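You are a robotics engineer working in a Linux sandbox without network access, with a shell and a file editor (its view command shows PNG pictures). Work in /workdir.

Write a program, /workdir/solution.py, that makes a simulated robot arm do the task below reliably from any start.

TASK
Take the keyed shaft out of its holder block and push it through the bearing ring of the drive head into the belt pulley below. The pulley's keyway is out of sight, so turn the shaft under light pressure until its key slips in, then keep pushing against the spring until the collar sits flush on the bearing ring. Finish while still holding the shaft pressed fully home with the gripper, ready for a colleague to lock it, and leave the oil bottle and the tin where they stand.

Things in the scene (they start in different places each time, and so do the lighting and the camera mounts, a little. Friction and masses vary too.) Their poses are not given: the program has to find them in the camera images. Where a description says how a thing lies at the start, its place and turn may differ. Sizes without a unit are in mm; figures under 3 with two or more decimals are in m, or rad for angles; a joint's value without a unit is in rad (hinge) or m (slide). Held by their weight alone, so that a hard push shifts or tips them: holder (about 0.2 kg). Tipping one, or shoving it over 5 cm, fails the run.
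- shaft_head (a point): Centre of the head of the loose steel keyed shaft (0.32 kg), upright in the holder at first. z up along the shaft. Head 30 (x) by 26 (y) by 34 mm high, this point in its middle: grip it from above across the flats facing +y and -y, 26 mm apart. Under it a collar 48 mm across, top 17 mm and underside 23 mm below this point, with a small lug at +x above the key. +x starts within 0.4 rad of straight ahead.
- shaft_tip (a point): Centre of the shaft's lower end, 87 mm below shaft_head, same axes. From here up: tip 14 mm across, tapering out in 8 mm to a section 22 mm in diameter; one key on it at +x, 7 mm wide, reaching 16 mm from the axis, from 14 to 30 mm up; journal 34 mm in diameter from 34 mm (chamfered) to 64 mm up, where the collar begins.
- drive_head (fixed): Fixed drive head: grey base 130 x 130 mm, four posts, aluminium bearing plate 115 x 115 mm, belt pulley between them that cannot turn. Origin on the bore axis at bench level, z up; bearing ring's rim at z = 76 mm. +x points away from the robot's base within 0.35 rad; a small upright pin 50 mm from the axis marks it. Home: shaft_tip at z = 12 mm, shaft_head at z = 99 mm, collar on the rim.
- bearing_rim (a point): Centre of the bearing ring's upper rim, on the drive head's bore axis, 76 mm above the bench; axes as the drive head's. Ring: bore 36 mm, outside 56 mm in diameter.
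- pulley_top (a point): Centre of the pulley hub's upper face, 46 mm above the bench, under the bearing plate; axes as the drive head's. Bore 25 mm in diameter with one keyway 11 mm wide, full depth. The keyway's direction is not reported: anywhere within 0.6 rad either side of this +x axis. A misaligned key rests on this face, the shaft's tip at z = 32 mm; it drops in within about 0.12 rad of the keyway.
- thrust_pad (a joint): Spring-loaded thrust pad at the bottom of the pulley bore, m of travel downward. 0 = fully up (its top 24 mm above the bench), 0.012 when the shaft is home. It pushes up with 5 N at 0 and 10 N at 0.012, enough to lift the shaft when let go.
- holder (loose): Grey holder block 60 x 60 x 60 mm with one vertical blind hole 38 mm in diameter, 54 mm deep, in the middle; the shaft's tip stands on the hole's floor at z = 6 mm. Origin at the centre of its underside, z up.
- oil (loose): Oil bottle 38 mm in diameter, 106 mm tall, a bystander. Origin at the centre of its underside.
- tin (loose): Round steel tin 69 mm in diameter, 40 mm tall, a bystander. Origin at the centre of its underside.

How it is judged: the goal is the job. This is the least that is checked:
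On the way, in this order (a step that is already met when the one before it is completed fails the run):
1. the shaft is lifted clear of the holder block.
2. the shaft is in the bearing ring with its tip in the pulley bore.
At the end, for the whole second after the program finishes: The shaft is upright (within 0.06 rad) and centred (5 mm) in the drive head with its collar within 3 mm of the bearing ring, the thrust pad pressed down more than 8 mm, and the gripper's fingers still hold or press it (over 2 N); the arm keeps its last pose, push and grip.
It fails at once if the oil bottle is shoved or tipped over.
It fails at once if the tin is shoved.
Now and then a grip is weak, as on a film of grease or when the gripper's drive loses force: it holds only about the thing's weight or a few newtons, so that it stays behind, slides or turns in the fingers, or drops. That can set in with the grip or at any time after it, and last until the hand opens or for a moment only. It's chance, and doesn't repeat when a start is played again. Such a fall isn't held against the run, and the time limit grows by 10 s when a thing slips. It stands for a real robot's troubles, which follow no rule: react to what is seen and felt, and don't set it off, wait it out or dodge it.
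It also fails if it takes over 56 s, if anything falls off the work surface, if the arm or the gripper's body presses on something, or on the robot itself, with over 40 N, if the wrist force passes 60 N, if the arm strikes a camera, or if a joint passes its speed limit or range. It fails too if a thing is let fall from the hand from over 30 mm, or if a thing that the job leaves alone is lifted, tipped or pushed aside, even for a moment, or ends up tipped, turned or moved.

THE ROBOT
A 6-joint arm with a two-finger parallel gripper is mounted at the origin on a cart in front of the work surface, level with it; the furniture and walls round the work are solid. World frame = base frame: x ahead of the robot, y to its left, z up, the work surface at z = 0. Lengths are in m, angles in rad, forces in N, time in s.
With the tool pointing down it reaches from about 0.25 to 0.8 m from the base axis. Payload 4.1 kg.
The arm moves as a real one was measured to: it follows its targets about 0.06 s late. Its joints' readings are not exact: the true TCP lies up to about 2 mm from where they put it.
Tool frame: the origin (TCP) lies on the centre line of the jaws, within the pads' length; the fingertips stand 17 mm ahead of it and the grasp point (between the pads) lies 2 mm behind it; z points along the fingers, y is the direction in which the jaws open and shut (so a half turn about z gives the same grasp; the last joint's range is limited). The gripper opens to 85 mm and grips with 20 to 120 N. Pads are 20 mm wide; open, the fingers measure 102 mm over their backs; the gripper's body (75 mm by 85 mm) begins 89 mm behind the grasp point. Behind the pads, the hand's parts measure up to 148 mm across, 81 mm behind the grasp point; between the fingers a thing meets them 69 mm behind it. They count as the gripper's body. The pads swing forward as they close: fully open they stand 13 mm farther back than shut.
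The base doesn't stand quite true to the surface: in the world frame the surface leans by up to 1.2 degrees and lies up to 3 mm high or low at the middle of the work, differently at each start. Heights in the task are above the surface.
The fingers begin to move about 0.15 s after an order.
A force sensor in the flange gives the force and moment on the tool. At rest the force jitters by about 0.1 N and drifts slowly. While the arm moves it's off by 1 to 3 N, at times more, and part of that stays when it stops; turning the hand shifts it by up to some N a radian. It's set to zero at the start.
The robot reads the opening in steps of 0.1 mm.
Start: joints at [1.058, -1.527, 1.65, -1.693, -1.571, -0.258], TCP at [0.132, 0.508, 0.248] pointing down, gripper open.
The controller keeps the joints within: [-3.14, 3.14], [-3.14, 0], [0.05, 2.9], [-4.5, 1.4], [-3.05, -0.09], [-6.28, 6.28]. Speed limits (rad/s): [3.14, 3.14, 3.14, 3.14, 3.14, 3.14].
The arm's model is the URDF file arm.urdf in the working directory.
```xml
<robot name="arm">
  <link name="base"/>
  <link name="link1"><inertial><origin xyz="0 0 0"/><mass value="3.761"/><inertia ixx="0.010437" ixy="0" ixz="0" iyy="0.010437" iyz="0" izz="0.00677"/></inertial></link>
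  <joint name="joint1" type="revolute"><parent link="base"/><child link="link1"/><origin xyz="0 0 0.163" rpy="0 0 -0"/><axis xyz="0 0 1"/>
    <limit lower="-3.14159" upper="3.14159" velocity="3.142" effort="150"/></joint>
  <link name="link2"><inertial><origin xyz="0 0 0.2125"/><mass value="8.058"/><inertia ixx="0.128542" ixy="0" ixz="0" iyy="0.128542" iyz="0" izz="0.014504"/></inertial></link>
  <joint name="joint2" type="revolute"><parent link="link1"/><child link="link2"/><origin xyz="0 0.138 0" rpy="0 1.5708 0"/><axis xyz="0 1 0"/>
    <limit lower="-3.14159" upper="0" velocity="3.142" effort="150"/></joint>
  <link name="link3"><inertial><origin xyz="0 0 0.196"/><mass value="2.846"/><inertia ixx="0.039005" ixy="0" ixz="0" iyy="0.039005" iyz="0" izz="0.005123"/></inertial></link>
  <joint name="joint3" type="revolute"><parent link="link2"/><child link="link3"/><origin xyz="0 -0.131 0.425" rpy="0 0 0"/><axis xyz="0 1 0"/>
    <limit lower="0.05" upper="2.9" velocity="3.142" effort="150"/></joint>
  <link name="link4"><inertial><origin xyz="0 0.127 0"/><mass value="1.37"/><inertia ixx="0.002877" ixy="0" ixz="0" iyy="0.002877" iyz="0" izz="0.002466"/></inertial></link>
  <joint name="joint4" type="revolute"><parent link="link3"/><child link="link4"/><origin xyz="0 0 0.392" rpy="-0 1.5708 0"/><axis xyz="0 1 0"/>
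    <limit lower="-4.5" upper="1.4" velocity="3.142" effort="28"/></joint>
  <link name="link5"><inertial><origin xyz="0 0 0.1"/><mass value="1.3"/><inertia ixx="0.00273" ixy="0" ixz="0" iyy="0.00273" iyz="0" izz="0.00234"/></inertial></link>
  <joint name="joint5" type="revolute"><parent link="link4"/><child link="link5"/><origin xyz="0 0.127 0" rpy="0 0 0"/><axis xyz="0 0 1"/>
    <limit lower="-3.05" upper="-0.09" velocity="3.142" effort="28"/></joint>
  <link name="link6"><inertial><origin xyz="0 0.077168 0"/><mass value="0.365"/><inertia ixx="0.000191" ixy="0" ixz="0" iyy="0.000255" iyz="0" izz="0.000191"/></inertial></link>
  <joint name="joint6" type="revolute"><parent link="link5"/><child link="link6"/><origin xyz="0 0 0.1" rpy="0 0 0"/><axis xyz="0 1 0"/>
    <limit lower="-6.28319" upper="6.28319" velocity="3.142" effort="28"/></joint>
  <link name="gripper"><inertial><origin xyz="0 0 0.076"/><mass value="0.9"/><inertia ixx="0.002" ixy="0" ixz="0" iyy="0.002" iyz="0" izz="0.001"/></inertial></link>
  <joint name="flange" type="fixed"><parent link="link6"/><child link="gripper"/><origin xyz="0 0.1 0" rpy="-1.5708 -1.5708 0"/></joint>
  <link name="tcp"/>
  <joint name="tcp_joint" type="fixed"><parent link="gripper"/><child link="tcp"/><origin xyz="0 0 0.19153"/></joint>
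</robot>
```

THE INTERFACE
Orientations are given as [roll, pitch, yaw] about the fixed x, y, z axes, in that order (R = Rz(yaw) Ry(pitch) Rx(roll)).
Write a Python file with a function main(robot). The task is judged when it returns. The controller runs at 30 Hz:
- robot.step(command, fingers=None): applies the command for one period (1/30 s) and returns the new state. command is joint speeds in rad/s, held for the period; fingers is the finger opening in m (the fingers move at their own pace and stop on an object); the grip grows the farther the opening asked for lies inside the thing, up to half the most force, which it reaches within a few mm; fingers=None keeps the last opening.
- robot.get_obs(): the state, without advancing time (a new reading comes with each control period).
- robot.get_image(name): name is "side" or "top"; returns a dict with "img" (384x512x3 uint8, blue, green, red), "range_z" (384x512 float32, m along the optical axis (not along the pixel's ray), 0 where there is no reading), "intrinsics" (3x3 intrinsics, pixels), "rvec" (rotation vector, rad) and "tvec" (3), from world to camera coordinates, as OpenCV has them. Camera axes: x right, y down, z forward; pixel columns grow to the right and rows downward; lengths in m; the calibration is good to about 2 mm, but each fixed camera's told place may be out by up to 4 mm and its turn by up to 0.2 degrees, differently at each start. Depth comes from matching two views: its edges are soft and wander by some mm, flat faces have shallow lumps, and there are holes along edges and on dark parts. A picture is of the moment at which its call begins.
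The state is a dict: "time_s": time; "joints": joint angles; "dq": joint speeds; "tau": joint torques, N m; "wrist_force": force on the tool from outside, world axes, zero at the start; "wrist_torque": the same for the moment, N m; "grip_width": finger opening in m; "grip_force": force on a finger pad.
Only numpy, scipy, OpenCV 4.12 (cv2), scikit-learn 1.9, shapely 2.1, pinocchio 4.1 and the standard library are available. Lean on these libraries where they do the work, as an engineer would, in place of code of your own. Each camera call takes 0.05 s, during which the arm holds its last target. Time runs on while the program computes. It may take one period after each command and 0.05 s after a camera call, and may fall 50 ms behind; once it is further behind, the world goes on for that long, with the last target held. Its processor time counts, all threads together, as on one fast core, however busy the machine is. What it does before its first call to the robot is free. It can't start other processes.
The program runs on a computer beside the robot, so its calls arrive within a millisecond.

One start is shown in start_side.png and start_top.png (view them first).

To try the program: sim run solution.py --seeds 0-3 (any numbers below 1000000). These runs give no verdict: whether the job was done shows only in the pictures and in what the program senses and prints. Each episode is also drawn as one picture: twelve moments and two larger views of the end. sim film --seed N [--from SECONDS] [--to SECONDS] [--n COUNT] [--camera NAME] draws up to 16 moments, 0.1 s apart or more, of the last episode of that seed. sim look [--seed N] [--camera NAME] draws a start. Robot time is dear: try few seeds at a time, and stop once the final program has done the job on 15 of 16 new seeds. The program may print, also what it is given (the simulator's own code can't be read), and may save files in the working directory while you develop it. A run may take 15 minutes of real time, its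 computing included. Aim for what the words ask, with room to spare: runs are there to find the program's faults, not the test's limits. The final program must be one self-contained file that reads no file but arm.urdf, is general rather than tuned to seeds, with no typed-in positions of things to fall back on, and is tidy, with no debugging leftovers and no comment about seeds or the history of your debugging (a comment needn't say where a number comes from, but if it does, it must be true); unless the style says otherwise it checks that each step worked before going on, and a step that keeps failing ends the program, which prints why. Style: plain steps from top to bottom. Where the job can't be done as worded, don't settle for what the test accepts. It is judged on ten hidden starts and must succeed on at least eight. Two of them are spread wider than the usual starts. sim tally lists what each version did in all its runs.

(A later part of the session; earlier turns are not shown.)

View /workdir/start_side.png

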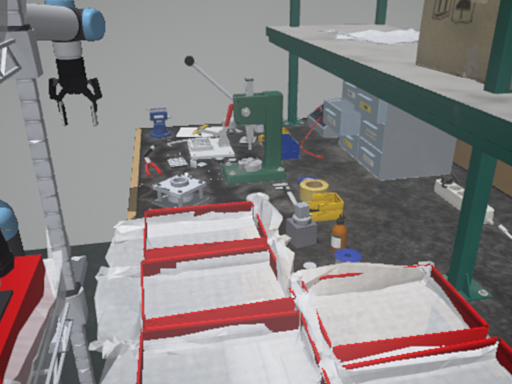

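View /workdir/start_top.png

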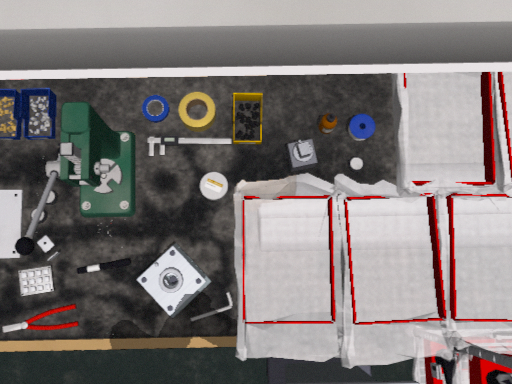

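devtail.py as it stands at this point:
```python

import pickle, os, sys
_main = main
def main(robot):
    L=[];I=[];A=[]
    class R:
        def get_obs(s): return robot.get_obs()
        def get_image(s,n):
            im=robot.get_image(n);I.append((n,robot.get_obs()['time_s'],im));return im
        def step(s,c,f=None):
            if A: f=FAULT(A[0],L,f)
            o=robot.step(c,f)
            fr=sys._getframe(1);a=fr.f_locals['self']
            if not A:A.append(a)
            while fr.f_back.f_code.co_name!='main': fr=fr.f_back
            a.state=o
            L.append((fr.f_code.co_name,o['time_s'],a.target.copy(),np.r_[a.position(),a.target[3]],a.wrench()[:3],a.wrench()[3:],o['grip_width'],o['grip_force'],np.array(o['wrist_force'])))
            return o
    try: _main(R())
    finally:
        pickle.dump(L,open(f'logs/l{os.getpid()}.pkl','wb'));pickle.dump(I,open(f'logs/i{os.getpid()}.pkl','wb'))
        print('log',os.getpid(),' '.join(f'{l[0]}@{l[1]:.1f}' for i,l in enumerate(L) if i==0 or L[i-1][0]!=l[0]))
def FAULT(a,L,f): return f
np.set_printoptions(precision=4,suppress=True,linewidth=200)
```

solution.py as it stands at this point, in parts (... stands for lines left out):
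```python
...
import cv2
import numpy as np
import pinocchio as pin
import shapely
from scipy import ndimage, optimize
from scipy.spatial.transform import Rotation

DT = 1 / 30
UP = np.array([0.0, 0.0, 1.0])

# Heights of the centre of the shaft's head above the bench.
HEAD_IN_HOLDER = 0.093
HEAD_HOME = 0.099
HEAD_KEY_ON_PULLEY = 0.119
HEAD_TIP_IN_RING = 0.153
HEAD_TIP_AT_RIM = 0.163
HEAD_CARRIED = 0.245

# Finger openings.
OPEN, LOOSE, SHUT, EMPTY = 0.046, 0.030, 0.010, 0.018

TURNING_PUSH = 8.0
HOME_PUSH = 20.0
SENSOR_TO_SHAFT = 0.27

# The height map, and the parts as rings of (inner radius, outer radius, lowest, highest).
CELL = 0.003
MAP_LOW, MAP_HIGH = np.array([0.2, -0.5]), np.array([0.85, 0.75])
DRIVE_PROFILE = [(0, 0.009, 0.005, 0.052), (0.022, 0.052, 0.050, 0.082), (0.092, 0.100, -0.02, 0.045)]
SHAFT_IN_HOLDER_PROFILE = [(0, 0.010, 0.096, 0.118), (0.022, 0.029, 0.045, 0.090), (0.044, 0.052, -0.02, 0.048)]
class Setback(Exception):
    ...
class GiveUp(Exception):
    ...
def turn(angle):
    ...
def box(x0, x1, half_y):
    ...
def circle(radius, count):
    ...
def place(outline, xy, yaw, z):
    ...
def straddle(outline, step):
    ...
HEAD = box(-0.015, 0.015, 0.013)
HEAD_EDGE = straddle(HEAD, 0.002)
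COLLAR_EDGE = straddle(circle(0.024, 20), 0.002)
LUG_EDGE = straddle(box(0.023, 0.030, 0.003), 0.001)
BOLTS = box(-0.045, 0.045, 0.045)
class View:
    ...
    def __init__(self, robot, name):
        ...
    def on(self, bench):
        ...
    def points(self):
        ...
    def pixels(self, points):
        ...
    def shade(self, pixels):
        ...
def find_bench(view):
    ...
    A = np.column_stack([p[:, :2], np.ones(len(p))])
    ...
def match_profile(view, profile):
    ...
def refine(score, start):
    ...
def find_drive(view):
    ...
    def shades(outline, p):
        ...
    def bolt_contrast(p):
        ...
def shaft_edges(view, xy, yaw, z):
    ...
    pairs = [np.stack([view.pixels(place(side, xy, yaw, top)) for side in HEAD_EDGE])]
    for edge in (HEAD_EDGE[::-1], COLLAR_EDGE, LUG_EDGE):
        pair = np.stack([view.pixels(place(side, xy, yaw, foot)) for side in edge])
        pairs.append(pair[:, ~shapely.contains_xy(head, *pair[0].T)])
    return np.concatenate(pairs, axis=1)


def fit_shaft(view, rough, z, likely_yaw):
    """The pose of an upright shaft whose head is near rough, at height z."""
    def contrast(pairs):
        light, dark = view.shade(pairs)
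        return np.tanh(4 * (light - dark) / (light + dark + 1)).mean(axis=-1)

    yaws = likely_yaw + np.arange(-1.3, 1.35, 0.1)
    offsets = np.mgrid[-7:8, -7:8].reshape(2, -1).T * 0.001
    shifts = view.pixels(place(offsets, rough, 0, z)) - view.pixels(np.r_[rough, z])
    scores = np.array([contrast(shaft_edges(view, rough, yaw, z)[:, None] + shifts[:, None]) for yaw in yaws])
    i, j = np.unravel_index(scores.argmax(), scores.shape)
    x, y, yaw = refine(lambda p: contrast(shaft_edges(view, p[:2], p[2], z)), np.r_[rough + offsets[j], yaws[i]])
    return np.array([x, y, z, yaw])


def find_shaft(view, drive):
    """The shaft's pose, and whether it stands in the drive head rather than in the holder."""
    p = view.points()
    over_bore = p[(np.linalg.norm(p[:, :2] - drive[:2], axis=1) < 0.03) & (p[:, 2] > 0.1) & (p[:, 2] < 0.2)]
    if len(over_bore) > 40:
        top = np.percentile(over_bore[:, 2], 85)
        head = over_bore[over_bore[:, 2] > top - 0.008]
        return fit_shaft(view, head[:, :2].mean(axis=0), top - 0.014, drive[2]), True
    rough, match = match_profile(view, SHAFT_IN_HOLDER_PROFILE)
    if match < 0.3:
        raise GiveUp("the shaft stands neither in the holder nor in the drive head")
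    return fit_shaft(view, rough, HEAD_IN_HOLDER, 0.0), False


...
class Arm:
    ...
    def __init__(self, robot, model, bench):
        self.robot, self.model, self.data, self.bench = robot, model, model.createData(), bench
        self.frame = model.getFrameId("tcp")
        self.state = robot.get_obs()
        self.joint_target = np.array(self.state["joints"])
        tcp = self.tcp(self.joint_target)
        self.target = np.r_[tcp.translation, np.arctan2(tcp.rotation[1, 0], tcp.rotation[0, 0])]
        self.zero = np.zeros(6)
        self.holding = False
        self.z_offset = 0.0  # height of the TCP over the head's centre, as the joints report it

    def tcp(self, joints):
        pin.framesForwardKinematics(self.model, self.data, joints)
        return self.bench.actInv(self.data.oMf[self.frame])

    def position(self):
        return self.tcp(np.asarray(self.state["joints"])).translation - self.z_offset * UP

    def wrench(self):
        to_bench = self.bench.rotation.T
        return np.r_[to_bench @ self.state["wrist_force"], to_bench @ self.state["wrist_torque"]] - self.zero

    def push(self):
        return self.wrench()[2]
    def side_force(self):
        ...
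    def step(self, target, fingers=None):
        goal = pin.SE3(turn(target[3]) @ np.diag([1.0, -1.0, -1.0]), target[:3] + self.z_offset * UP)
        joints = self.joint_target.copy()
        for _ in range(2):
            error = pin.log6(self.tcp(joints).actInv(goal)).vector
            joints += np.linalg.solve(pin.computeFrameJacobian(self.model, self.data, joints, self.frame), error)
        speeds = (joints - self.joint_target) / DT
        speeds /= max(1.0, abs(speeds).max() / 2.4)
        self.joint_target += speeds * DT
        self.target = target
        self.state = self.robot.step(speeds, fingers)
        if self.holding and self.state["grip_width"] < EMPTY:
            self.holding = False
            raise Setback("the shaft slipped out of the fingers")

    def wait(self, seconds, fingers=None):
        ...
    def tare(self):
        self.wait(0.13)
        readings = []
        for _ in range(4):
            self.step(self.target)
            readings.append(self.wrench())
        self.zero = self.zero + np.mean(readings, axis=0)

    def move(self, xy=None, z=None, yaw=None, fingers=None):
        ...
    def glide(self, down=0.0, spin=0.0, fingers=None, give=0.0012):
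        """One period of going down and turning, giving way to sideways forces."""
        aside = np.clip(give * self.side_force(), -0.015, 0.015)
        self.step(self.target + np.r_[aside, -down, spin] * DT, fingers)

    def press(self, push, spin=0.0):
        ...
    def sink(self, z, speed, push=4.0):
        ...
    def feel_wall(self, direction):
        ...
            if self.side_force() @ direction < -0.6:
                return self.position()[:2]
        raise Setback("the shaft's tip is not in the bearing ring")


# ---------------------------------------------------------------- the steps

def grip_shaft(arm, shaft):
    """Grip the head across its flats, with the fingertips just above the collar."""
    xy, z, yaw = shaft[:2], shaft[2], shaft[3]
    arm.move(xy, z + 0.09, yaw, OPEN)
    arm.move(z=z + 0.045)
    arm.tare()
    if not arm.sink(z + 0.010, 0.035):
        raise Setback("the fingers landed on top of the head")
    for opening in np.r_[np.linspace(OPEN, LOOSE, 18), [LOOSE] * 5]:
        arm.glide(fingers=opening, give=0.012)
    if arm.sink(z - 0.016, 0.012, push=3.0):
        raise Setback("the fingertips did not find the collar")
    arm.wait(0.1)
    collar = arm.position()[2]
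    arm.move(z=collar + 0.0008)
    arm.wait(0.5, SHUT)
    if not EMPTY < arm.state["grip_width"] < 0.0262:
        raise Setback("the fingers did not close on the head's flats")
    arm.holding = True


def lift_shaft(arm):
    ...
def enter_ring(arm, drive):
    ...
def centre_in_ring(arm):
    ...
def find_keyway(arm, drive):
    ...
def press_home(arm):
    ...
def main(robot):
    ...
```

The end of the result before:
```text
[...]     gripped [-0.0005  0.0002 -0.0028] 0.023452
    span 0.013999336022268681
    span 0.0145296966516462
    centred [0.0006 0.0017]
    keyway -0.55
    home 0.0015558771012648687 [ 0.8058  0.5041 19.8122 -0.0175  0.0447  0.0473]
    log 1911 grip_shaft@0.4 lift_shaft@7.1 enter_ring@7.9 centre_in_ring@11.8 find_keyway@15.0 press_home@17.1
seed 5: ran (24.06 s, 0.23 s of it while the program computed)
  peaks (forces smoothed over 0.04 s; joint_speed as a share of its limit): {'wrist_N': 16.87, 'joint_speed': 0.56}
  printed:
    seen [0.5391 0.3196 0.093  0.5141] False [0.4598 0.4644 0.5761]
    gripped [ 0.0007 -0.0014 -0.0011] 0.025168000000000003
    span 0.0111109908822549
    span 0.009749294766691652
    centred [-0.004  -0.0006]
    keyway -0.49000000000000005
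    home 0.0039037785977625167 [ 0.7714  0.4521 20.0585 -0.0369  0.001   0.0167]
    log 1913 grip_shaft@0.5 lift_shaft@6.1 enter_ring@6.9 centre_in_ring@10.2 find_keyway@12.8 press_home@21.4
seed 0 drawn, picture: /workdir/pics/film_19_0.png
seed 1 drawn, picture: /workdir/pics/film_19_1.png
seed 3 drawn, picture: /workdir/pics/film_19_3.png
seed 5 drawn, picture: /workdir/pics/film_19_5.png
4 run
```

```bash
cd /workdir; python plot.py logs/l1913.pkl; cp a.png b.png; python plot.py logs/l1914.pkl
```

View /workdir/b.png

View /workdir/a.png

View /workdir/pics/film_19_5.png

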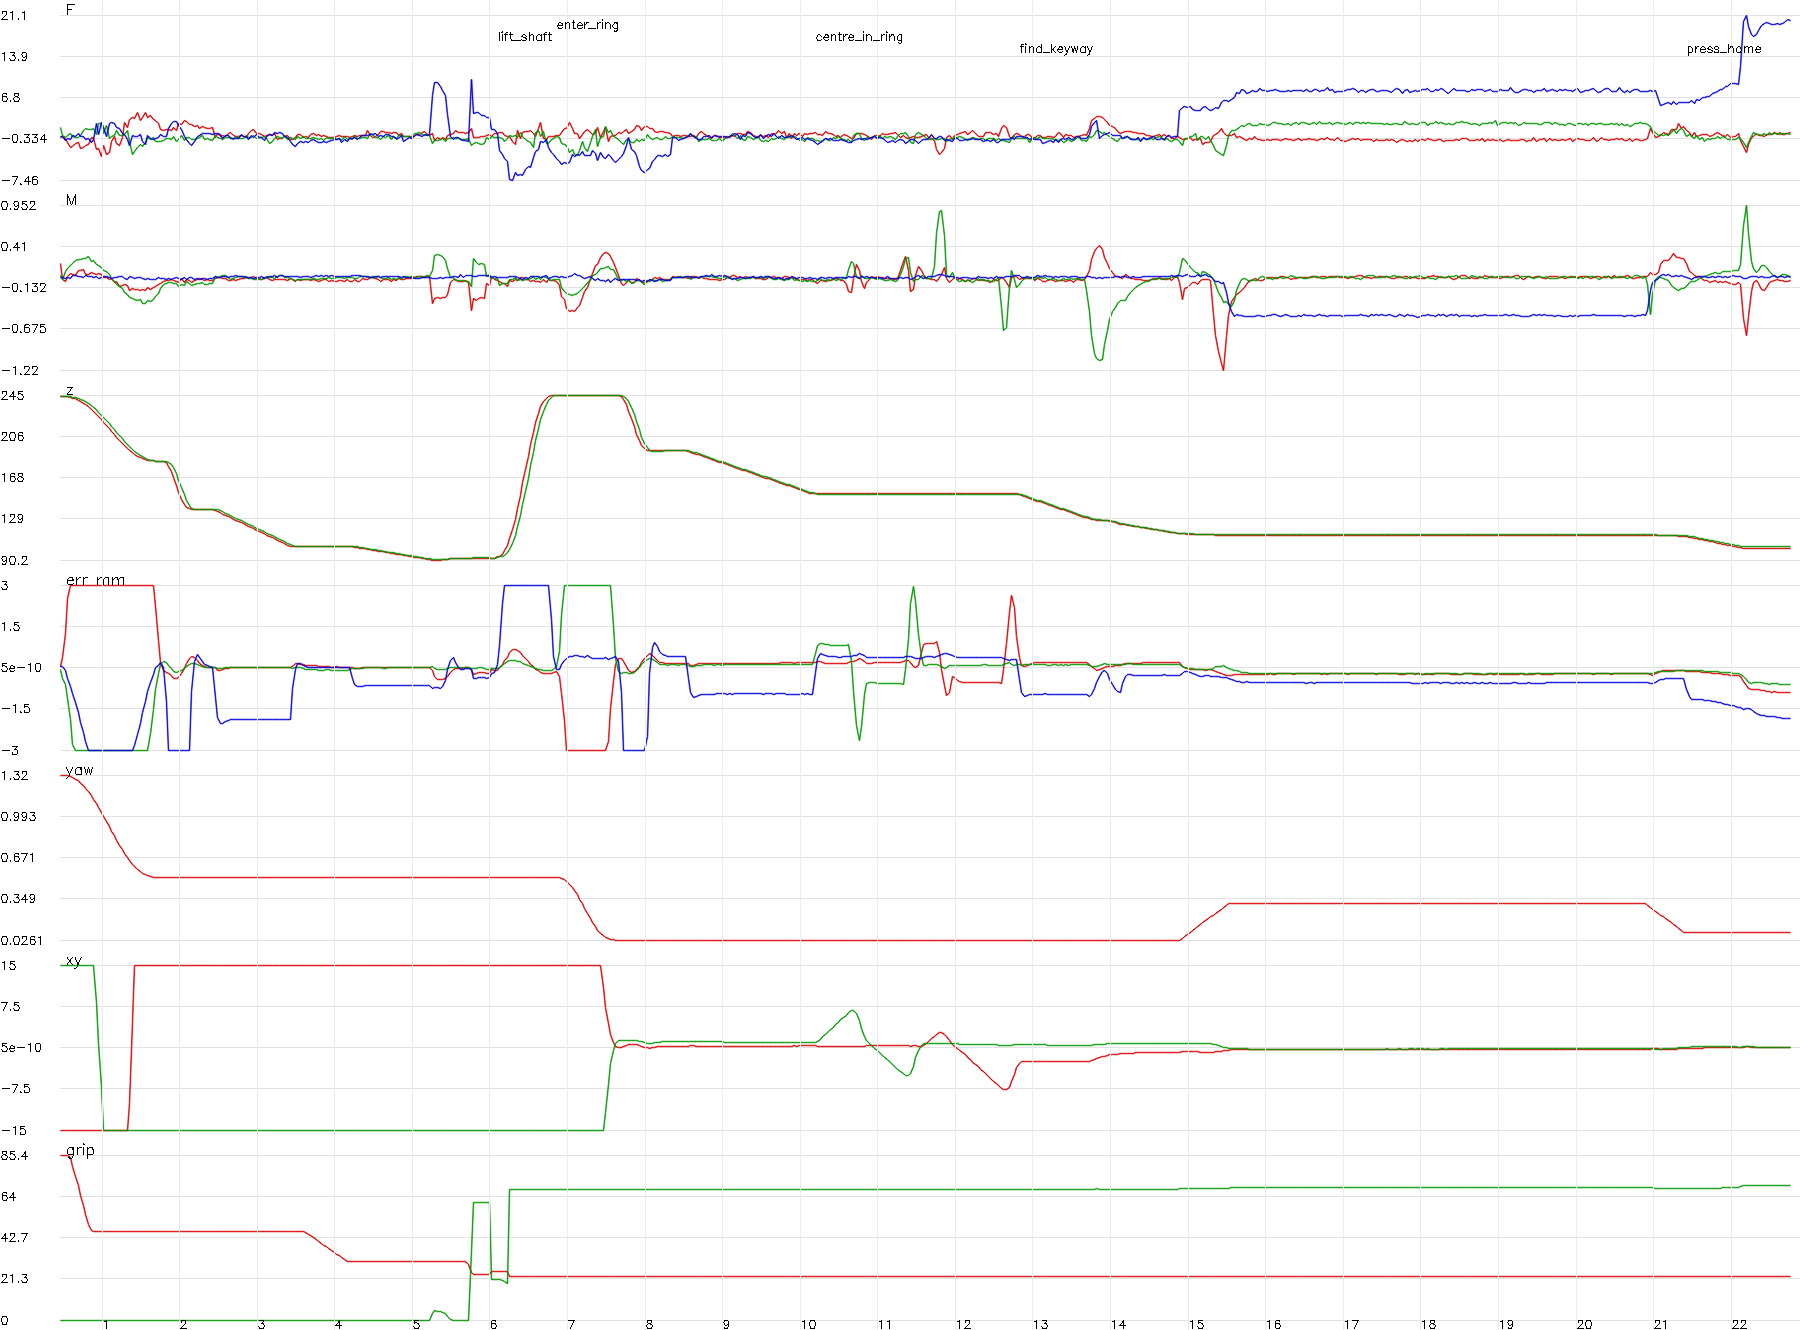

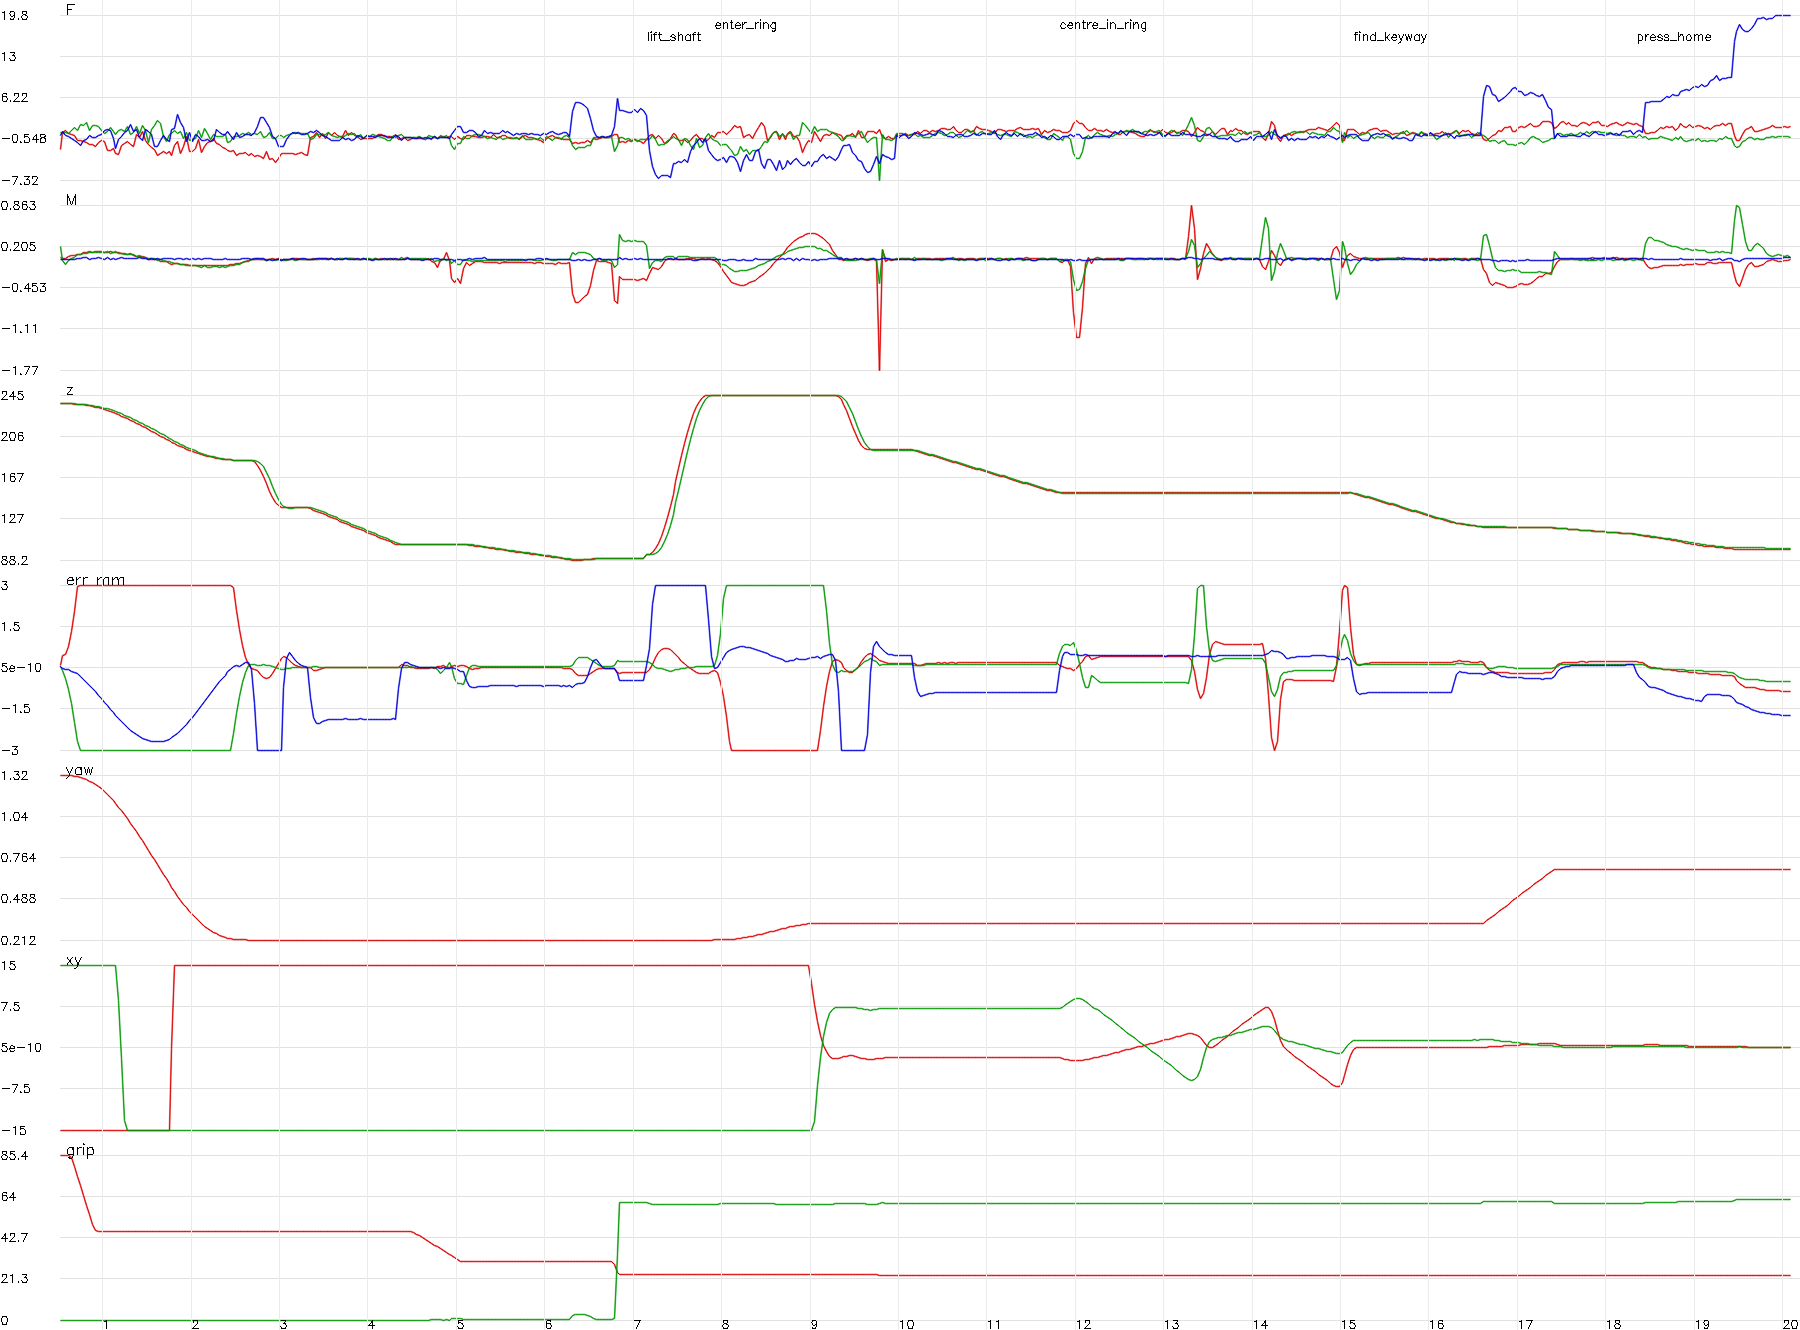

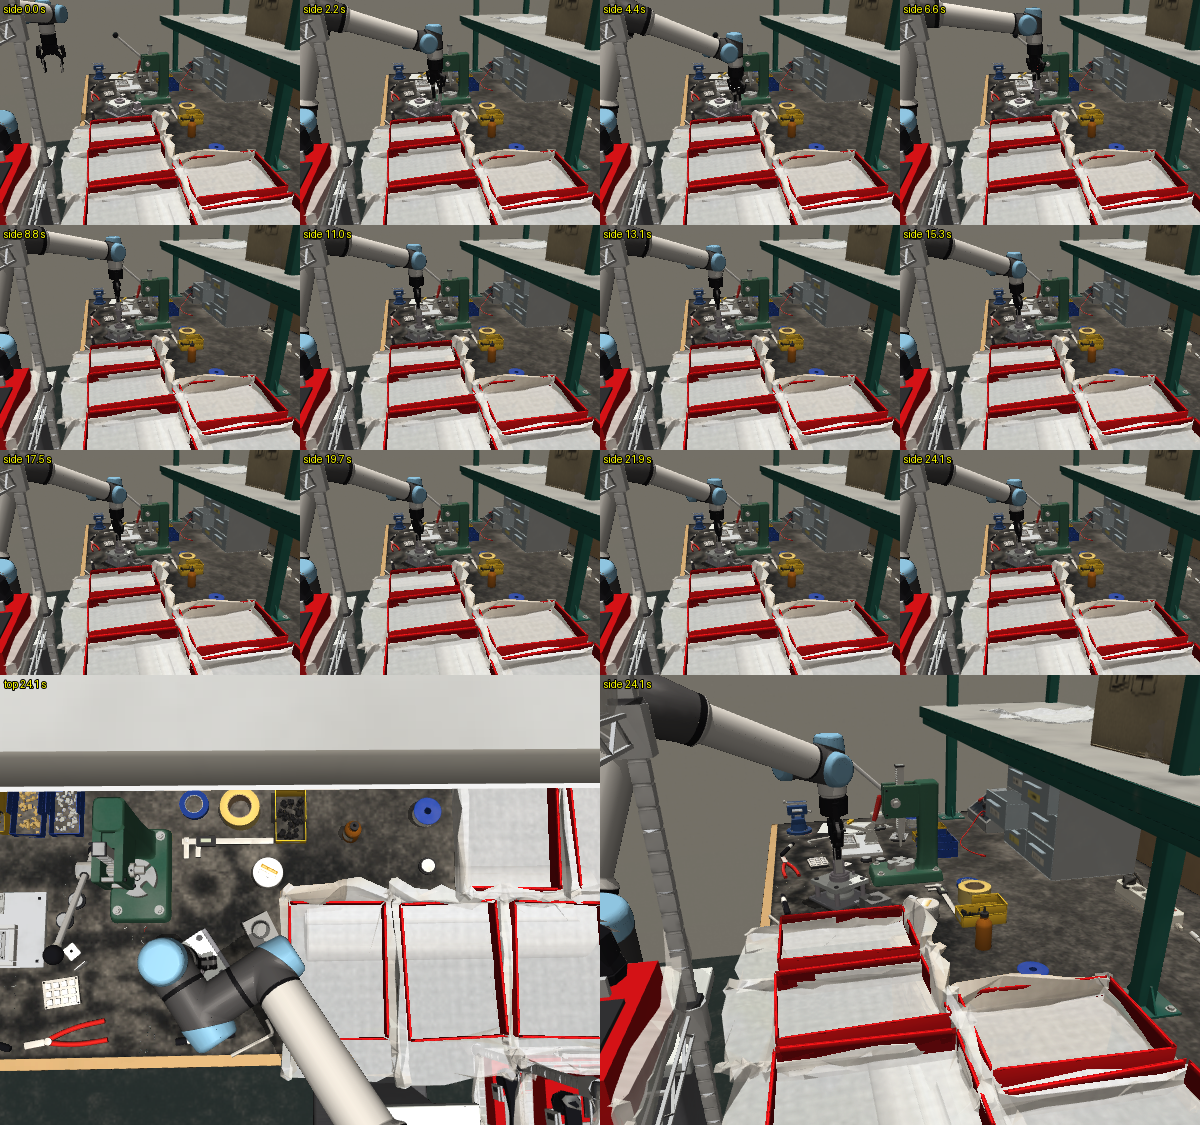

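```bash
cd /workdir; cat > show.py <<'E'
import pickle,numpy as np,sys
np.set_printoptions(linewidth=250,precision=2,suppress=True)
L=pickle.load(open(f'logs/l{sys.argv[1]}.pkl','rb'))
a,b=map(float,sys.argv[2:4]);k=int(sys.argv[4]) if len(sys.argv)>4 else 1
for l in [l for l in L if a<l[1]<b][::k]: print(l[0],round(l[1],2),l[3][:3]*1000,l[3][3].round(2),l[4],l[5],round(l[6]*1000,2),round(l[7],1))
print()
E
python show.py 1913 5.65 6.5; python show.py 1914 9.55 10.1; python - <<'E'
import pickle,numpy as np
for n in(1910,1911,1913,1914):
    L=pickle.load(open(f'/workdir/logs/l{n}.pkl','rb'))
    print([(round(b[1],2),round(b[6]*1000,2),round(b[7],1)) for a,b in zip(L,L[1:]) if a[6]!=b[6] and b[6]<.027])
E
```

```text
grip_shaft 5.66 [539.76 318.16  91.81] 0.51 [ 0.78 -0.51 -0.61] [-0.06 -0.03  0.  ] 30.03 0.0
grip_shaft 5.69 [539.74 318.15  91.78] 0.51 [ 0.54 -0.47 -0.62] [-0.04 -0.05  0.02] 30.03 0.0
grip_shaft 5.72 [539.73 318.15  91.77] 0.51 [ 0.81 -0.27 -0.75] [-0.06 -0.05  0.02] 28.6 0.0
grip_shaft 5.76 [539.79 318.18  91.84] 0.51 [ 1.39 -1.55  9.9 ] [-0.44 -0.12  0.02] 24.45 35.5
grip_shaft 5.79 [539.98 318.19  92.15] 0.51 [-0.1  -1.14  3.98] [-0.28  0.25  0.02] 23.45 60.8
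grip_shaft 5.83 [539.93 318.17  92.13] 0.51 [-0.08 -1.02  4.13] [-0.3   0.19  0.01] 23.45 60.8
grip_shaft 5.86 [539.92 318.16  92.13] 0.51 [-0.15 -1.22  4.16] [-0.28  0.18  0.03] 23.45 60.8
grip_shaft 5.89 [539.92 318.16  92.13] 0.51 [ 0.06 -1.32  3.65] [-0.27  0.18  0.02] 23.45 60.8
grip_shaft 5.92 [539.92 318.16  92.13] 0.51 [ 0.03 -1.08  3.68] [-0.28  0.17  0.03] 23.45 60.8
grip_shaft 5.96 [539.93 318.2   92.13] 0.51 [ 0.3  -0.12  3.28] [-0.08  0.02  0.02] 23.45 60.8
grip_shaft 5.99 [539.94 318.21  92.12] 0.51 [ 0.46 -0.49  3.28] [-0.11  0.04  0.02] 23.45 60.8
grip_shaft 6.03 [539.81 318.19  91.97] 0.51 [0.07 0.07 1.27] [ 0.01 -0.    0.  ] 25.17 21.2
grip_shaft 6.06 [539.82 318.18  91.94] 0.51 [ 0.54 -0.08  1.27] [-0.02 -0.02  0.01] 25.17 21.1
lift_shaft 6.09 [539.83 318.19  93.01] 0.51 [ 0.52 -0.08  0.53] [-0.04 -0.02  0.  ] 25.17 21.1
lift_shaft 6.12 [539.73 318.15  93.09] 0.51 [ 0.8  -0.2  -2.29] [-0.05 -0.11  0.  ] 25.17 20.8
lift_shaft 6.16 [539.61 318.08  93.43] 0.51 [ 0.74 -0.32 -3.06] [-0.09 -0.08 -0.  ] 25.17 20.6
lift_shaft 6.19 [539.48 318.    94.54] 0.51 [ 0.29 -0.89 -3.8 ] [-0.08 -0.08  0.  ] 25.17 20.0
lift_shaft 6.22 [539.36 317.93  96.82] 0.51 [ 0.12 -0.36 -4.25] [-0.11 -0.08 -0.  ] 25.17 18.9
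lift_shaft 6.26 [539.17 317.9  100.49] 0.51 [ 0.08  0.28 -7.38] [-0.04 -0.03  0.01] 22.74 67.3
lift_shaft 6.29 [539.07 317.88 105.83] 0.51 [-0.78  0.03 -7.46] [-0.05 -0.03  0.01] 22.74 67.3
lift_shaft 6.33 [539.06 317.89 112.88] 0.51 [-1.24  0.27 -6.25] [-0.02 -0.01  0.01] 22.74 67.3
lift_shaft 6.36 [539.11 317.91 121.51] 0.51 [ 1.09 -0.08 -6.67] [-0.04 -0.04 -0.  ] 22.74 67.3
lift_shaft 6.39 [539.18 317.94 131.51] 0.51 [-0.31  0.66 -6.49] [-0.   -0.03 -0.02] 22.74 67.3
lift_shaft 6.42 [539.28 317.98 142.62] 0.51 [ 0.76  0.1  -6.65] [-0.01 -0.04 -0.03] 22.74 67.3
lift_shaft 6.46 [539.39 318.02 154.53] 0.51 [ 0.98 -0.4  -5.67] [-0.03 -0.03  0.  ] 22.74 67.3
lift_shaft 6.49 [539.49 318.07 166.87] 0.51 [ 0.83 -0.73 -5.11] [-0.02 -0.03 -0.01] 22.74 67.4

enter_ring 9.58 [485.6  423.66 205.6 ] 0.33 [-0.33  0.71 -4.24] [ 0.   -0.01  0.01] 23.31 60.0
enter_ring 9.62 [485.45 423.57 199.84] 0.33 [-0.36 -0.36 -5.44] [-0.   -0.01 -0.  ] 23.31 60.0
enter_ring 9.65 [485.33 423.49 195.66] 0.33 [ 0.62 -1.13 -6.14] [-0.02 -0.   -0.  ] 23.31 60.0
enter_ring 9.68 [485.28 423.46 193.17] 0.33 [ 0.7  -0.75 -5.92] [-0.01  0.01 -0.  ] 23.31 60.0
enter_ring 9.72 [485.35 423.51 192.22] 0.33 [ 0.58 -0.37 -4.7 ] [-0.01  0.01  0.01] 23.31 60.0
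enter_ring 9.75 [485.44 423.55 192.05] 0.33 [ 0.28 -0.29 -3.45] [-0.01 -0.03 -0.01] 23.31 60.0
enter_ring 9.78 [485.55 423.68 192.24] 0.33 [ 0.92 -7.32 -4.68] [-1.77 -0.39 -0.  ] 23.17 60.4
enter_ring 9.82 [485.59 423.65 192.35] 0.33 [-0.3   0.13 -3.2 ] [0.15 0.13 0.  ] 23.17 60.5
enter_ring 9.85 [485.62 423.67 192.46] 0.33 [-0.53 -0.71 -3.53] [-0.04  0.01  0.01] 23.17 60.5
enter_ring 9.88 [485.64 423.67 192.52] 0.33 [-0.21 -0.61 -3.67] [-0.   -0.    0.01] 23.17 60.5
enter_ring 9.92 [485.64 423.68 192.54] 0.33 [-0.43 -0.85 -3.91] [-0.02 -0.01 -0.  ] 23.17 60.5
enter_ring 9.95 [485.64 423.67 192.56] 0.33 [-0.53 -0.58 -3.85] [-0.01 -0.   -0.  ] 23.17 60.5
enter_ring 9.98 [485.65 423.67 192.56] 0.33 [ 0.16  0.36 -0.01] [-0.01  0.   -0.01] 23.17 60.5
enter_ring 10.02 [485.64 423.67 192.57] 0.33 [ 0.06  0.28 -0.33] [ 0.01 -0.01 -0.  ] 23.17 60.5
enter_ring 10.05 [485.64 423.67 192.57] 0.33 [-0.03  0.34  0.07] [ 0.01  0.   -0.01] 23.17 60.5
enter_ring 10.08 [485.64 423.67 192.57] 0.33 [0.27 0.04 0.15] [ 0.01 -0.   -0.01] 23.17 60.5

[(6.72, 24.45, 34.7), (6.75, 23.31, 60.8)]
[(6.78, 24.45, 34.2), (6.81, 23.45, 60.5), (13.18, 23.31, 59.6), (17.77, 23.45, 60.9)]
[(5.76, 24.45, 35.5), (5.79, 23.45, 60.8), (6.03, 25.17, 21.2), (6.26, 22.74, 67.3)]
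[(6.82, 24.45, 34.1), (6.85, 23.31, 60.8), (9.78, 23.17, 60.4)]
```

```bash
cd /workdir; python - <<'E'
s=open('solution.py').read()
def rep(a,b):
    global s
    assert s.count(a)==1,a
    s=s.replace(a,b)
rep('''HEAD_TIP_IN_RING = 0.153''','''HEAD_KEY_AT_RIM = 0.149
HEAD_TIP_IN_RING = 0.153''')
rep('''TURNING_PUSH = 8.0''','''SHAFT_WEIGHT = 3.1
FIRM_GRIP = 45.0
TURNING_PUSH = 8.0''')
rep('''def fit_shaft(view, rough, z, likely_yaw):''','''def fit_shaft(view, rough, z, yaws):''')
rep('''    yaws = likely_yaw + np.arange(-1.3, 1.35, 0.1)
''','')
rep('def find_shaft(view, drive):','def find_shaft(view, drive, last_yaw):')
rep('top - 0.014, drive[2]), True','top - 0.014, last_yaw + np.arange(-0.7, 0.75, 0.1)), True')
rep('HEAD_IN_HOLDER, 0.0), False','HEAD_IN_HOLDER, np.arange(-1.3, 1.35, 0.1)), False')
rep('''        self.holding = False
        self.z_offset''','''        self.holding = False
        self.held_width = 0.0
        self.slipped = False  # the grip has slackened or shifted since it was taken
        self.z_offset''')
rep('''        return np.r_[to_bench @ self.state["wrist_force"], to_bench @ self.state["wrist_torque"]] - self.zero
''','''        force = to_bench @ self.state["wrist_force"] + self.holding * SHAFT_WEIGHT * UP
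        return np.r_[force, to_bench @ self.state["wrist_torque"]] - self.zero
''')
rep('''    def wrench(self):
''','''    def wrench(self):
        """Force and moment of the surroundings on the hand and on a shaft in it."""
''')
rep('''        if self.holding and self.state["grip_width"] < EMPTY:
            self.holding = False
            raise Setback("the shaft slipped out of the fingers")
''','''        if self.holding:
            width = self.state["grip_width"]
            self.slipped |= abs(width - self.held_width) > 0.0004 or self.state["grip_force"] < FIRM_GRIP
            if width < EMPTY:
                self.holding = False
                raise Setback("the shaft slipped out of the fingers")
''')
rep('''        for _ in range(4):
            self.step(self.target)
            readings.append(self.wrench())
        self.zero = self.zero + np.mean(readings, axis=0)''','''        for _ in range(5):
            self.step(self.target)
            readings.append(self.wrench())
        self.zero = self.zero + np.median(readings, axis=0)''')
rep('''giving way to sideways forces."""
        aside = np.clip(give * self.side_force(), -0.015, 0.015)
        self.step(self.target + np.r_[aside, -down, spin] * DT, fingers)''','''giving way to sideways forces and to twist."""
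        aside = np.clip(give * self.side_force(), -0.015, 0.015)
        self.step(self.target + np.r_[aside, -down, spin + 0.3 * self.wrench()[5]] * DT, fingers)''')
s=s[:s.index('def grip_shaft')]+'''def reach_for_head(arm, shaft):
    """Bring the open fingers down round the head, then nearly shut, letting the head centre the hand."""
    z = shaft[2]
    arm.move(shaft[:2], z + 0.09, shaft[3], OPEN)
    arm.move(z=z + 0.050)
    arm.tare()
    if not arm.sink(z + 0.010, 0.035):
        raise Setback("the fingers landed on top of the head")
    for opening in np.r_[np.linspace(OPEN, LOOSE, 18), [LOOSE] * 5]:
        arm.glide(fingers=opening, give=0.012)


def grip_head(arm, lowest):
    """Slide the loose fingers down to the collar and grip there, so that the fingertips can bear on it."""
    if arm.sink(lowest, 0.012, push=3.0):
        raise Setback("the fingertips did not find the collar")
    arm.wait(0.1)
    arm.move(z=arm.position()[2] + 0.0008)
    arm.wait(0.4, SHUT)
    if not EMPTY < arm.state["grip_width"] < 0.0262:
        raise Setback("the fingers did not close on the head's flats")
    arm.holding, arm.slipped, arm.held_width = True, False, arm.state["grip_width"]


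def loosen(arm):
    """Ease off a shaft that is borne from below, and loosen the fingers round its head."""
    for _ in range(int(2 / DT)):
        if arm.push() < SHAFT_WEIGHT + 1:
            break
        arm.glide(-0.015)
    arm.holding = False
    arm.wait(0.4, LOOSE)


def set_down_in_holder(arm):
    """Lower the shaft from above the holder onto the floor of its hole."""
    arm.move(z=min(arm.target[2], HEAD_IN_HOLDER + 0.09))
    arm.wait(0.15)
    if arm.sink(HEAD_IN_HOLDER + 0.035, 0.05, push=6.0):
        arm.sink(HEAD_IN_HOLDER - 0.005, 0.02)
    if arm.position()[2] > HEAD_IN_HOLDER + 0.04:
        raise GiveUp("the shaft does not go back into the holder")
    loosen(arm)


def lift_from_holder(arm):
    """Grip the shaft and draw it straight up; if the grip gives on the way, set it down and grip anew."""
    for _ in range(3):
        grip_head(arm, HEAD_IN_HOLDER - 0.016)
        arm.calibrate_height(HEAD_IN_HOLDER)
        for z in (HEAD_IN_HOLDER + 0.025, HEAD_CARRIED):
            if not arm.slipped:
                arm.move(z=z)
        if not arm.slipped:
            return
        print("The grip gave while lifting: gripping anew.")
        set_down_in_holder(arm)
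    raise GiveUp("the grip keeps giving")


def enter_ring(arm, drive):
    """Bring the tip into the bearing ring, trying round about if it lands on the rim."""
    yaw = drive[2] - 0.55
    arm.move(drive[:2], yaw=yaw)
    arm.move(z=HEAD_TIP_AT_RIM + (0.04 if arm.slipped else 0.02))
    arm.tare()
    for spot in place(np.vstack([[0, 0], -circle(0.009, 6)]), drive[:2], yaw, 0):
        arm.move(spot[:2])
        if arm.sink(HEAD_TIP_IN_RING, 0.025):
            return
        arm.move(z=arm.target[2] + 0.006)
    raise Setback("the tip does not enter the bearing ring")


def centre_in_ring(arm):
    """Touch the bore on both sides, across the key and then along it, and go to the middle."""
    for direction in turn(arm.target[3]).T[[1, 0], :2]:
        start = arm.target[:2]
        one_side = arm.feel_wall(direction)
        arm.move(start)
        other_side = arm.feel_wall(-direction)
        arm.move((one_side + other_side) / 2)
        print("span", np.linalg.norm(one_side - other_side))  # DEV


def lower_onto_pulley(arm):
    """Go down until the key rests on the pulley, or has gone straight in. False if it stops too high."""
    if arm.sink(HEAD_KEY_ON_PULLEY + 0.005, 0.025):
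        arm.sink(HEAD_KEY_IN, 0.012)
    if arm.position()[2] > HEAD_KEY_AT_RIM - 0.004:
        raise Setback("the shaft does not pass the bearing ring")
    print("support", arm.position()[2] - HEAD_KEY_ON_PULLEY)  # DEV
    return arm.position()[2] < HEAD_KEY_ON_PULLEY + 0.005


def turn_key_in(arm, drive):
    """Turn under light pressure until the shaft sinks or the keyway's side stops it. False if neither."""
    for way, reach in ((1, 0.85), (-1, 0.95)):
        for _ in range(int(6 / DT)):
            if arm.target[2] <= HEAD_KEY_IN or way * arm.wrench()[5] < -0.3:
                print("keyway", arm.target[3] - drive[2], arm.wrench()[5])  # DEV
                return True
            if way * (arm.target[3] - drive[2]) > reach:
                break
            arm.press(TURNING_PUSH, 0.45 * way if arm.push() > TURNING_PUSH / 2 else 0.0)
    return False


def press_home(arm, tolerance):
    """Push against the spring until the shaft stops. False unless that is with the collar on the ring."""
    arm.sink(HEAD_HOME + 0.003, 0.015, push=HOME_PUSH - 6)
    steady = 0
    for _ in range(int(4 / DT)):
        arm.press(HOME_PUSH)
        steady = steady + 1 if abs(arm.push() - HOME_PUSH) < 2 else 0
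        if steady * DT > 0.4:
            print("home", arm.position()[2] - HEAD_HOME, arm.wrench(), arm.slipped)  # DEV
            return -0.006 < arm.position()[2] - HEAD_HOME < tolerance
    return False


def seat_shaft(arm, drive):
    """Lower, turn and press. A shaft that stops high may have slid in the fingers: grip anew and repeat."""
    for tolerance in (0.003, 0.006, 0.006):
        if lower_onto_pulley(arm) and turn_key_in(arm, drive) and press_home(arm, tolerance):
            return
        print("The hand stopped short of home: gripping anew.")
        loosen(arm)
        grip_head(arm, HEAD_HOME - 0.005)
    raise GiveUp("the shaft does not go home")


def main(robot):
    model = pin.buildModelFromUrdf("arm.urdf")
    try:
        view = View(robot, "top")
        bench = find_bench(view)
        drive = find_drive(view.on(bench))
        arm = Arm(robot, model, bench)
        lookout = arm.target[:2]
        for _ in range(3):
            shaft, in_drive = find_shaft(view, drive, arm.target[3])
            print("seen", shaft, in_drive, drive)  # DEV
            try:
                reach_for_head(arm, shaft)
                taken_at = arm.target
                print("taken", taken_at - shaft)  # DEV
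                if in_drive:
                    grip_head(arm, HEAD_HOME - 0.005)
                else:
                    lift_from_holder(arm)
                    enter_ring(arm, drive)
                    centre_in_ring(arm)
                    print("centred", arm.position()[:2] - drive[:2], arm.z_offset)  # DEV
                seat_shaft(arm, drive)
                print("The shaft is home and held there.")
                return
            except Setback as setback:
                print(f"Setback at {arm.state['time_s']:.1f} s: {setback}.")
                if arm.holding:
                    arm.move(z=HEAD_CARRIED)
                    arm.move(taken_at[:2], yaw=taken_at[3])
                    set_down_in_holder(arm)
                arm.wait(0.3, OPEN)
                arm.move(z=HEAD_CARRIED)
                arm.move(lookout)
                view = View(robot, "top").on(bench)
        raise GiveUp("three attempts have failed")
    except (GiveUp, Setback) as reason:
        print(f"Stopped: {reason}.")
'''
rep('HEAD_KEY_ON_PULLEY = 0.119','HEAD_KEY_IN = 0.113\nHEAD_KEY_ON_PULLEY = 0.119')
rep('''    def wrench(self):''','''    def calibrate_height(self, z):
        """Take the hand's present height to be z."""
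        error = self.position()[2] - z
        self.z_offset += error
        self.target = self.target - [0, 0, error, 0]

    def wrench(self):''')
open('solution.py','w').write(s)
E
cat >> devtail.py <<'E'
_m2=main
def main(robot):
    _m2(robot)
    L=pickle.load(open(f'logs/l{os.getpid()}.pkl','rb'))
    print('grip',[(round(b[1],2),round(b[6]*1000,1),round(b[7])) for a,b in zip(L,L[1:]) if a[6]!=b[6] and .015<b[6]<.027][:25])
E
cat solution.py devtail.py > dev.py; sim run dev.py --seeds 6,9,14,20,22,31,33,34 | grep -v drawn
```

```text
seed 6: ran (23.38 s, 0.25 s of it while the program computed)
  peaks (forces smoothed over 0.04 s; joint_speed as a share of its limit): {'wrist_N': 16.45, 'joint_speed': 0.45}
  printed:
    seen [ 0.6616 -0.0597  0.093   0.2399] False [0.4296 0.4596 0.6216]
    taken [-0.0006 -0.0005  0.0092 -0.0001]
    span 0.013675733702639966
    span 0.009382444281609142
    centred [-0.0013  0.002 ] -0.006487653485130543
    support 0.008069596907000848
    The hand stopped short of home: gripping anew.
    support 0.00021133974549758516
    keyway -0.34517445967336846 0.007715872485255834
    home 0.002973042810780299 [ 2.247   1.3832 19.6016 -0.0159  0.014   0.0066] False
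    The shaft is home and held there.
    log 2059 reach_for_head@0.5 lift_from_holder@5.3 enter_ring@8.4 centre_in_ring@13.0 seat_shaft@15.8
    grip [(7.22, 24.5, 35), (7.25, 23.5, 61), (9.82, 25.0, 21), (9.88, 22.5, 67), (17.18, 24.0, 41), (18.75, 24.5, 35), (18.78, 23.3, 61)]
seed 9: ran (22.3 s, 0.23 s of it while the program computed)
  peaks (forces smoothed over 0.04 s; joint_speed as a share of its limit): {'wrist_N': 16.4, 'joint_speed': 0.38}
  printed:
    seen [ 0.6837  0.1341  0.093  -0.3181] False [0.4445 0.4422 0.798 ]
    taken [ 0.0001 -0.      0.0092 -0.0004]
    span 0.014969217038260348
    span 0.014564661046934465
    centred [-0.0029  0.0009] -0.003424066044052737
    support 0.0004361642367330665
    keyway 0.44405637058317393 -0.0317324037423201
    home 0.0007763608811412609 [ 2.6981  1.8337 19.6906 -0.0017  0.0105 -0.0118] False
    The shaft is home and held there.
    log 2060 reach_for_head@0.5 lift_from_holder@5.0 enter_ring@7.9 centre_in_ring@11.3 seat_shaft@14.6
    grip [(6.63, 24.5, 34), (6.67, 23.3, 61)]
seed 14: ran (21.6 s, 0.27 s of it while the program computed)
  peaks (forces smoothed over 0.04 s; joint_speed as a share of its limit): {'wrist_N': 16.12, 'joint_speed': 0.38}
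  printed:
    seen [ 0.6841  0.1278  0.093  -0.6415] False [0.4869 0.4386 0.8407]
    taken [-0.0001  0.0006  0.0092 -0.0057]
    span 0.012788247853467556
    span 0.014555880443598668
    centred [-0.0045 -0.0048] -0.005484729188755519
    support 2.8505693680111466e-05
    keyway 0.11813592498962955 -0.0010402047788307645
    home 7.301486193934947e-05 [ 0.8177 -0.8831 19.5759 -0.0381  0.0701 -0.0132] False
    The shaft is home and held there.
    log 2061 reach_for_head@0.5 lift_from_holder@5.0 enter_ring@8.1 centre_in_ring@11.5 seat_shaft@14.6
    grip [(6.87, 24.5, 34), (6.9, 23.3, 61)]
seed 20: ran (21.85 s, 0.15 s of it while the program computed)
  peaks (forces smoothed over 0.04 s; joint_speed as a share of its limit): {'wrist_N': 16.49, 'joint_speed': 0.37}
  printed:
    seen [0.6718 0.2071 0.093  0.0831] False [0.509  0.4057 0.6876]
    taken [ 0.0004 -0.0008  0.0092  0.0062]
    span 0.01491707831568574
    span 0.014559237434346686
    centred [-0.0008  0.0006] -0.004457872223563059
    support 0.0003407287610399101
    keyway 0.4248447283349589 -0.05815086737071127
    home 0.00046815747360014204 [-3.4302  2.1704 19.7917 -0.0051  0.0586  0.0086] False
    The shaft is home and held there.
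    log 2063 reach_for_head@0.4 lift_from_holder@4.7 enter_ring@7.7 centre_in_ring@10.9 seat_shaft@14.2
    grip [(6.48, 24.5, 33), (6.52, 23.3, 61)]
seed 22: ran (22.62 s, 0.22 s of it while the program computed)
  peaks (forces smoothed over 0.04 s; joint_speed as a share of its limit): {'wrist_N': 16.16, 'joint_speed': 0.41}
  printed:
    seen [ 0.6929  0.014   0.093  -0.0068] False [0.5241 0.4232 0.7418]
    taken [ 0.0003  0.0002  0.0092 -0.0045]
    span 0.015371774469522008
    span 0.014131926040361805
    centred [-0.0012  0.0012] -0.005521406231469753
    support 0.0003949101133458449
    keyway 0.3413903219415678 -0.0051454697873240945
    home -0.0007627833161786279 [ 0.3901 -1.1937 19.9173  0.0029  0.0486  0.0186] False
    The shaft is home and held there.
    log 2074 reach_for_head@0.5 lift_from_holder@5.2 enter_ring@8.2 centre_in_ring@11.8 seat_shaft@15.1
    grip [(7.02, 24.5, 35), (7.05, 23.5, 61)]
seed 31: ran (20.4 s, 0.23 s of it while the program computed)
  peaks (forces smoothed over 0.04 s; joint_speed as a share of its limit): {'wrist_N': 15.37, 'joint_speed': 0.45}
  printed:
    seen [0.6762 0.1211 0.093  0.4842] False [0.566  0.389  0.6624]
    taken [ 0.0001 -0.0001  0.0092 -0.0007]
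    span 0.014120377427826862
    span 0.014578601390555331
    centred [ 0.0006 -0.0013] -0.00647119225619508
    support -0.0006476101081543395
    keyway -0.47365424073106843 -0.008534756457978295
    home -0.00044756824903476045 [-0.5219  1.1704 19.654  -0.013   0.057   0.0058] False
    The shaft is home and held there.
    log 2077 reach_for_head@0.5 lift_from_holder@5.0 enter_ring@8.1 centre_in_ring@11.4 seat_shaft@14.6
    grip [(6.9, 24.5, 35), (6.93, 23.5, 61)]
seed 33: ran (20.94 s, 0.24 s of it while the program computed)
  peaks (forces smoothed over 0.04 s; joint_speed as a share of its limit): {'wrist_N': 15.91, 'joint_speed': 0.37}
  printed:
    seen [0.6654 0.1693 0.093  0.0829] False [0.4065 0.51   0.5606]
    taken [-0.     -0.0002  0.0092 -0.0027]
    span 0.014573969473042207
    span 0.014599775696915973
    centred [-0.0003 -0.001 ] 0.0009834661726081106
    support -0.00039592817786374135
    keyway -0.002605401846395461 -0.001595276864106523
    home -0.0005819324013806443 [-0.7393  0.3682 20.0627 -0.0346  0.0214 -0.0022] False
    The shaft is home and held there.
    log 2080 reach_for_head@0.5 lift_from_holder@4.9 enter_ring@7.4 centre_in_ring@10.9 seat_shaft@14.2
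    grip [(6.17, 24.5, 35), (6.21, 23.5, 61)]
seed 34: ran (22.07 s, 0.24 s of it while the program computed)
  peaks (forces smoothed over 0.04 s; joint_speed as a share of its limit): {'wrist_N': 17.51, 'joint_speed': 0.39}
  printed:
    seen [0.6607 0.1399 0.093  0.0702] False [0.5436 0.3819 0.7409]
    taken [-0.0002  0.0002  0.0092 -0.0012]
    span 0.014897267367869574
    span 0.014540127953035213
    centred [-0.0011  0.0019] -0.006880418591614715
    support 0.0010074285086678764
    keyway 0.3770510390363885 0.006624318996346436
    home 0.0009849045162080017 [-1.3664 -0.5635 20.0156 -0.0349  0.0698  0.0115] False
    The shaft is home and held there.
    log 2084 reach_for_head@0.5 lift_from_holder@4.9 enter_ring@8.1 centre_in_ring@11.3 seat_shaft@14.6
    grip [(6.88, 24.5, 34), (6.91, 23.3, 60), (20.34, 23.5, 62)]
8 run
```

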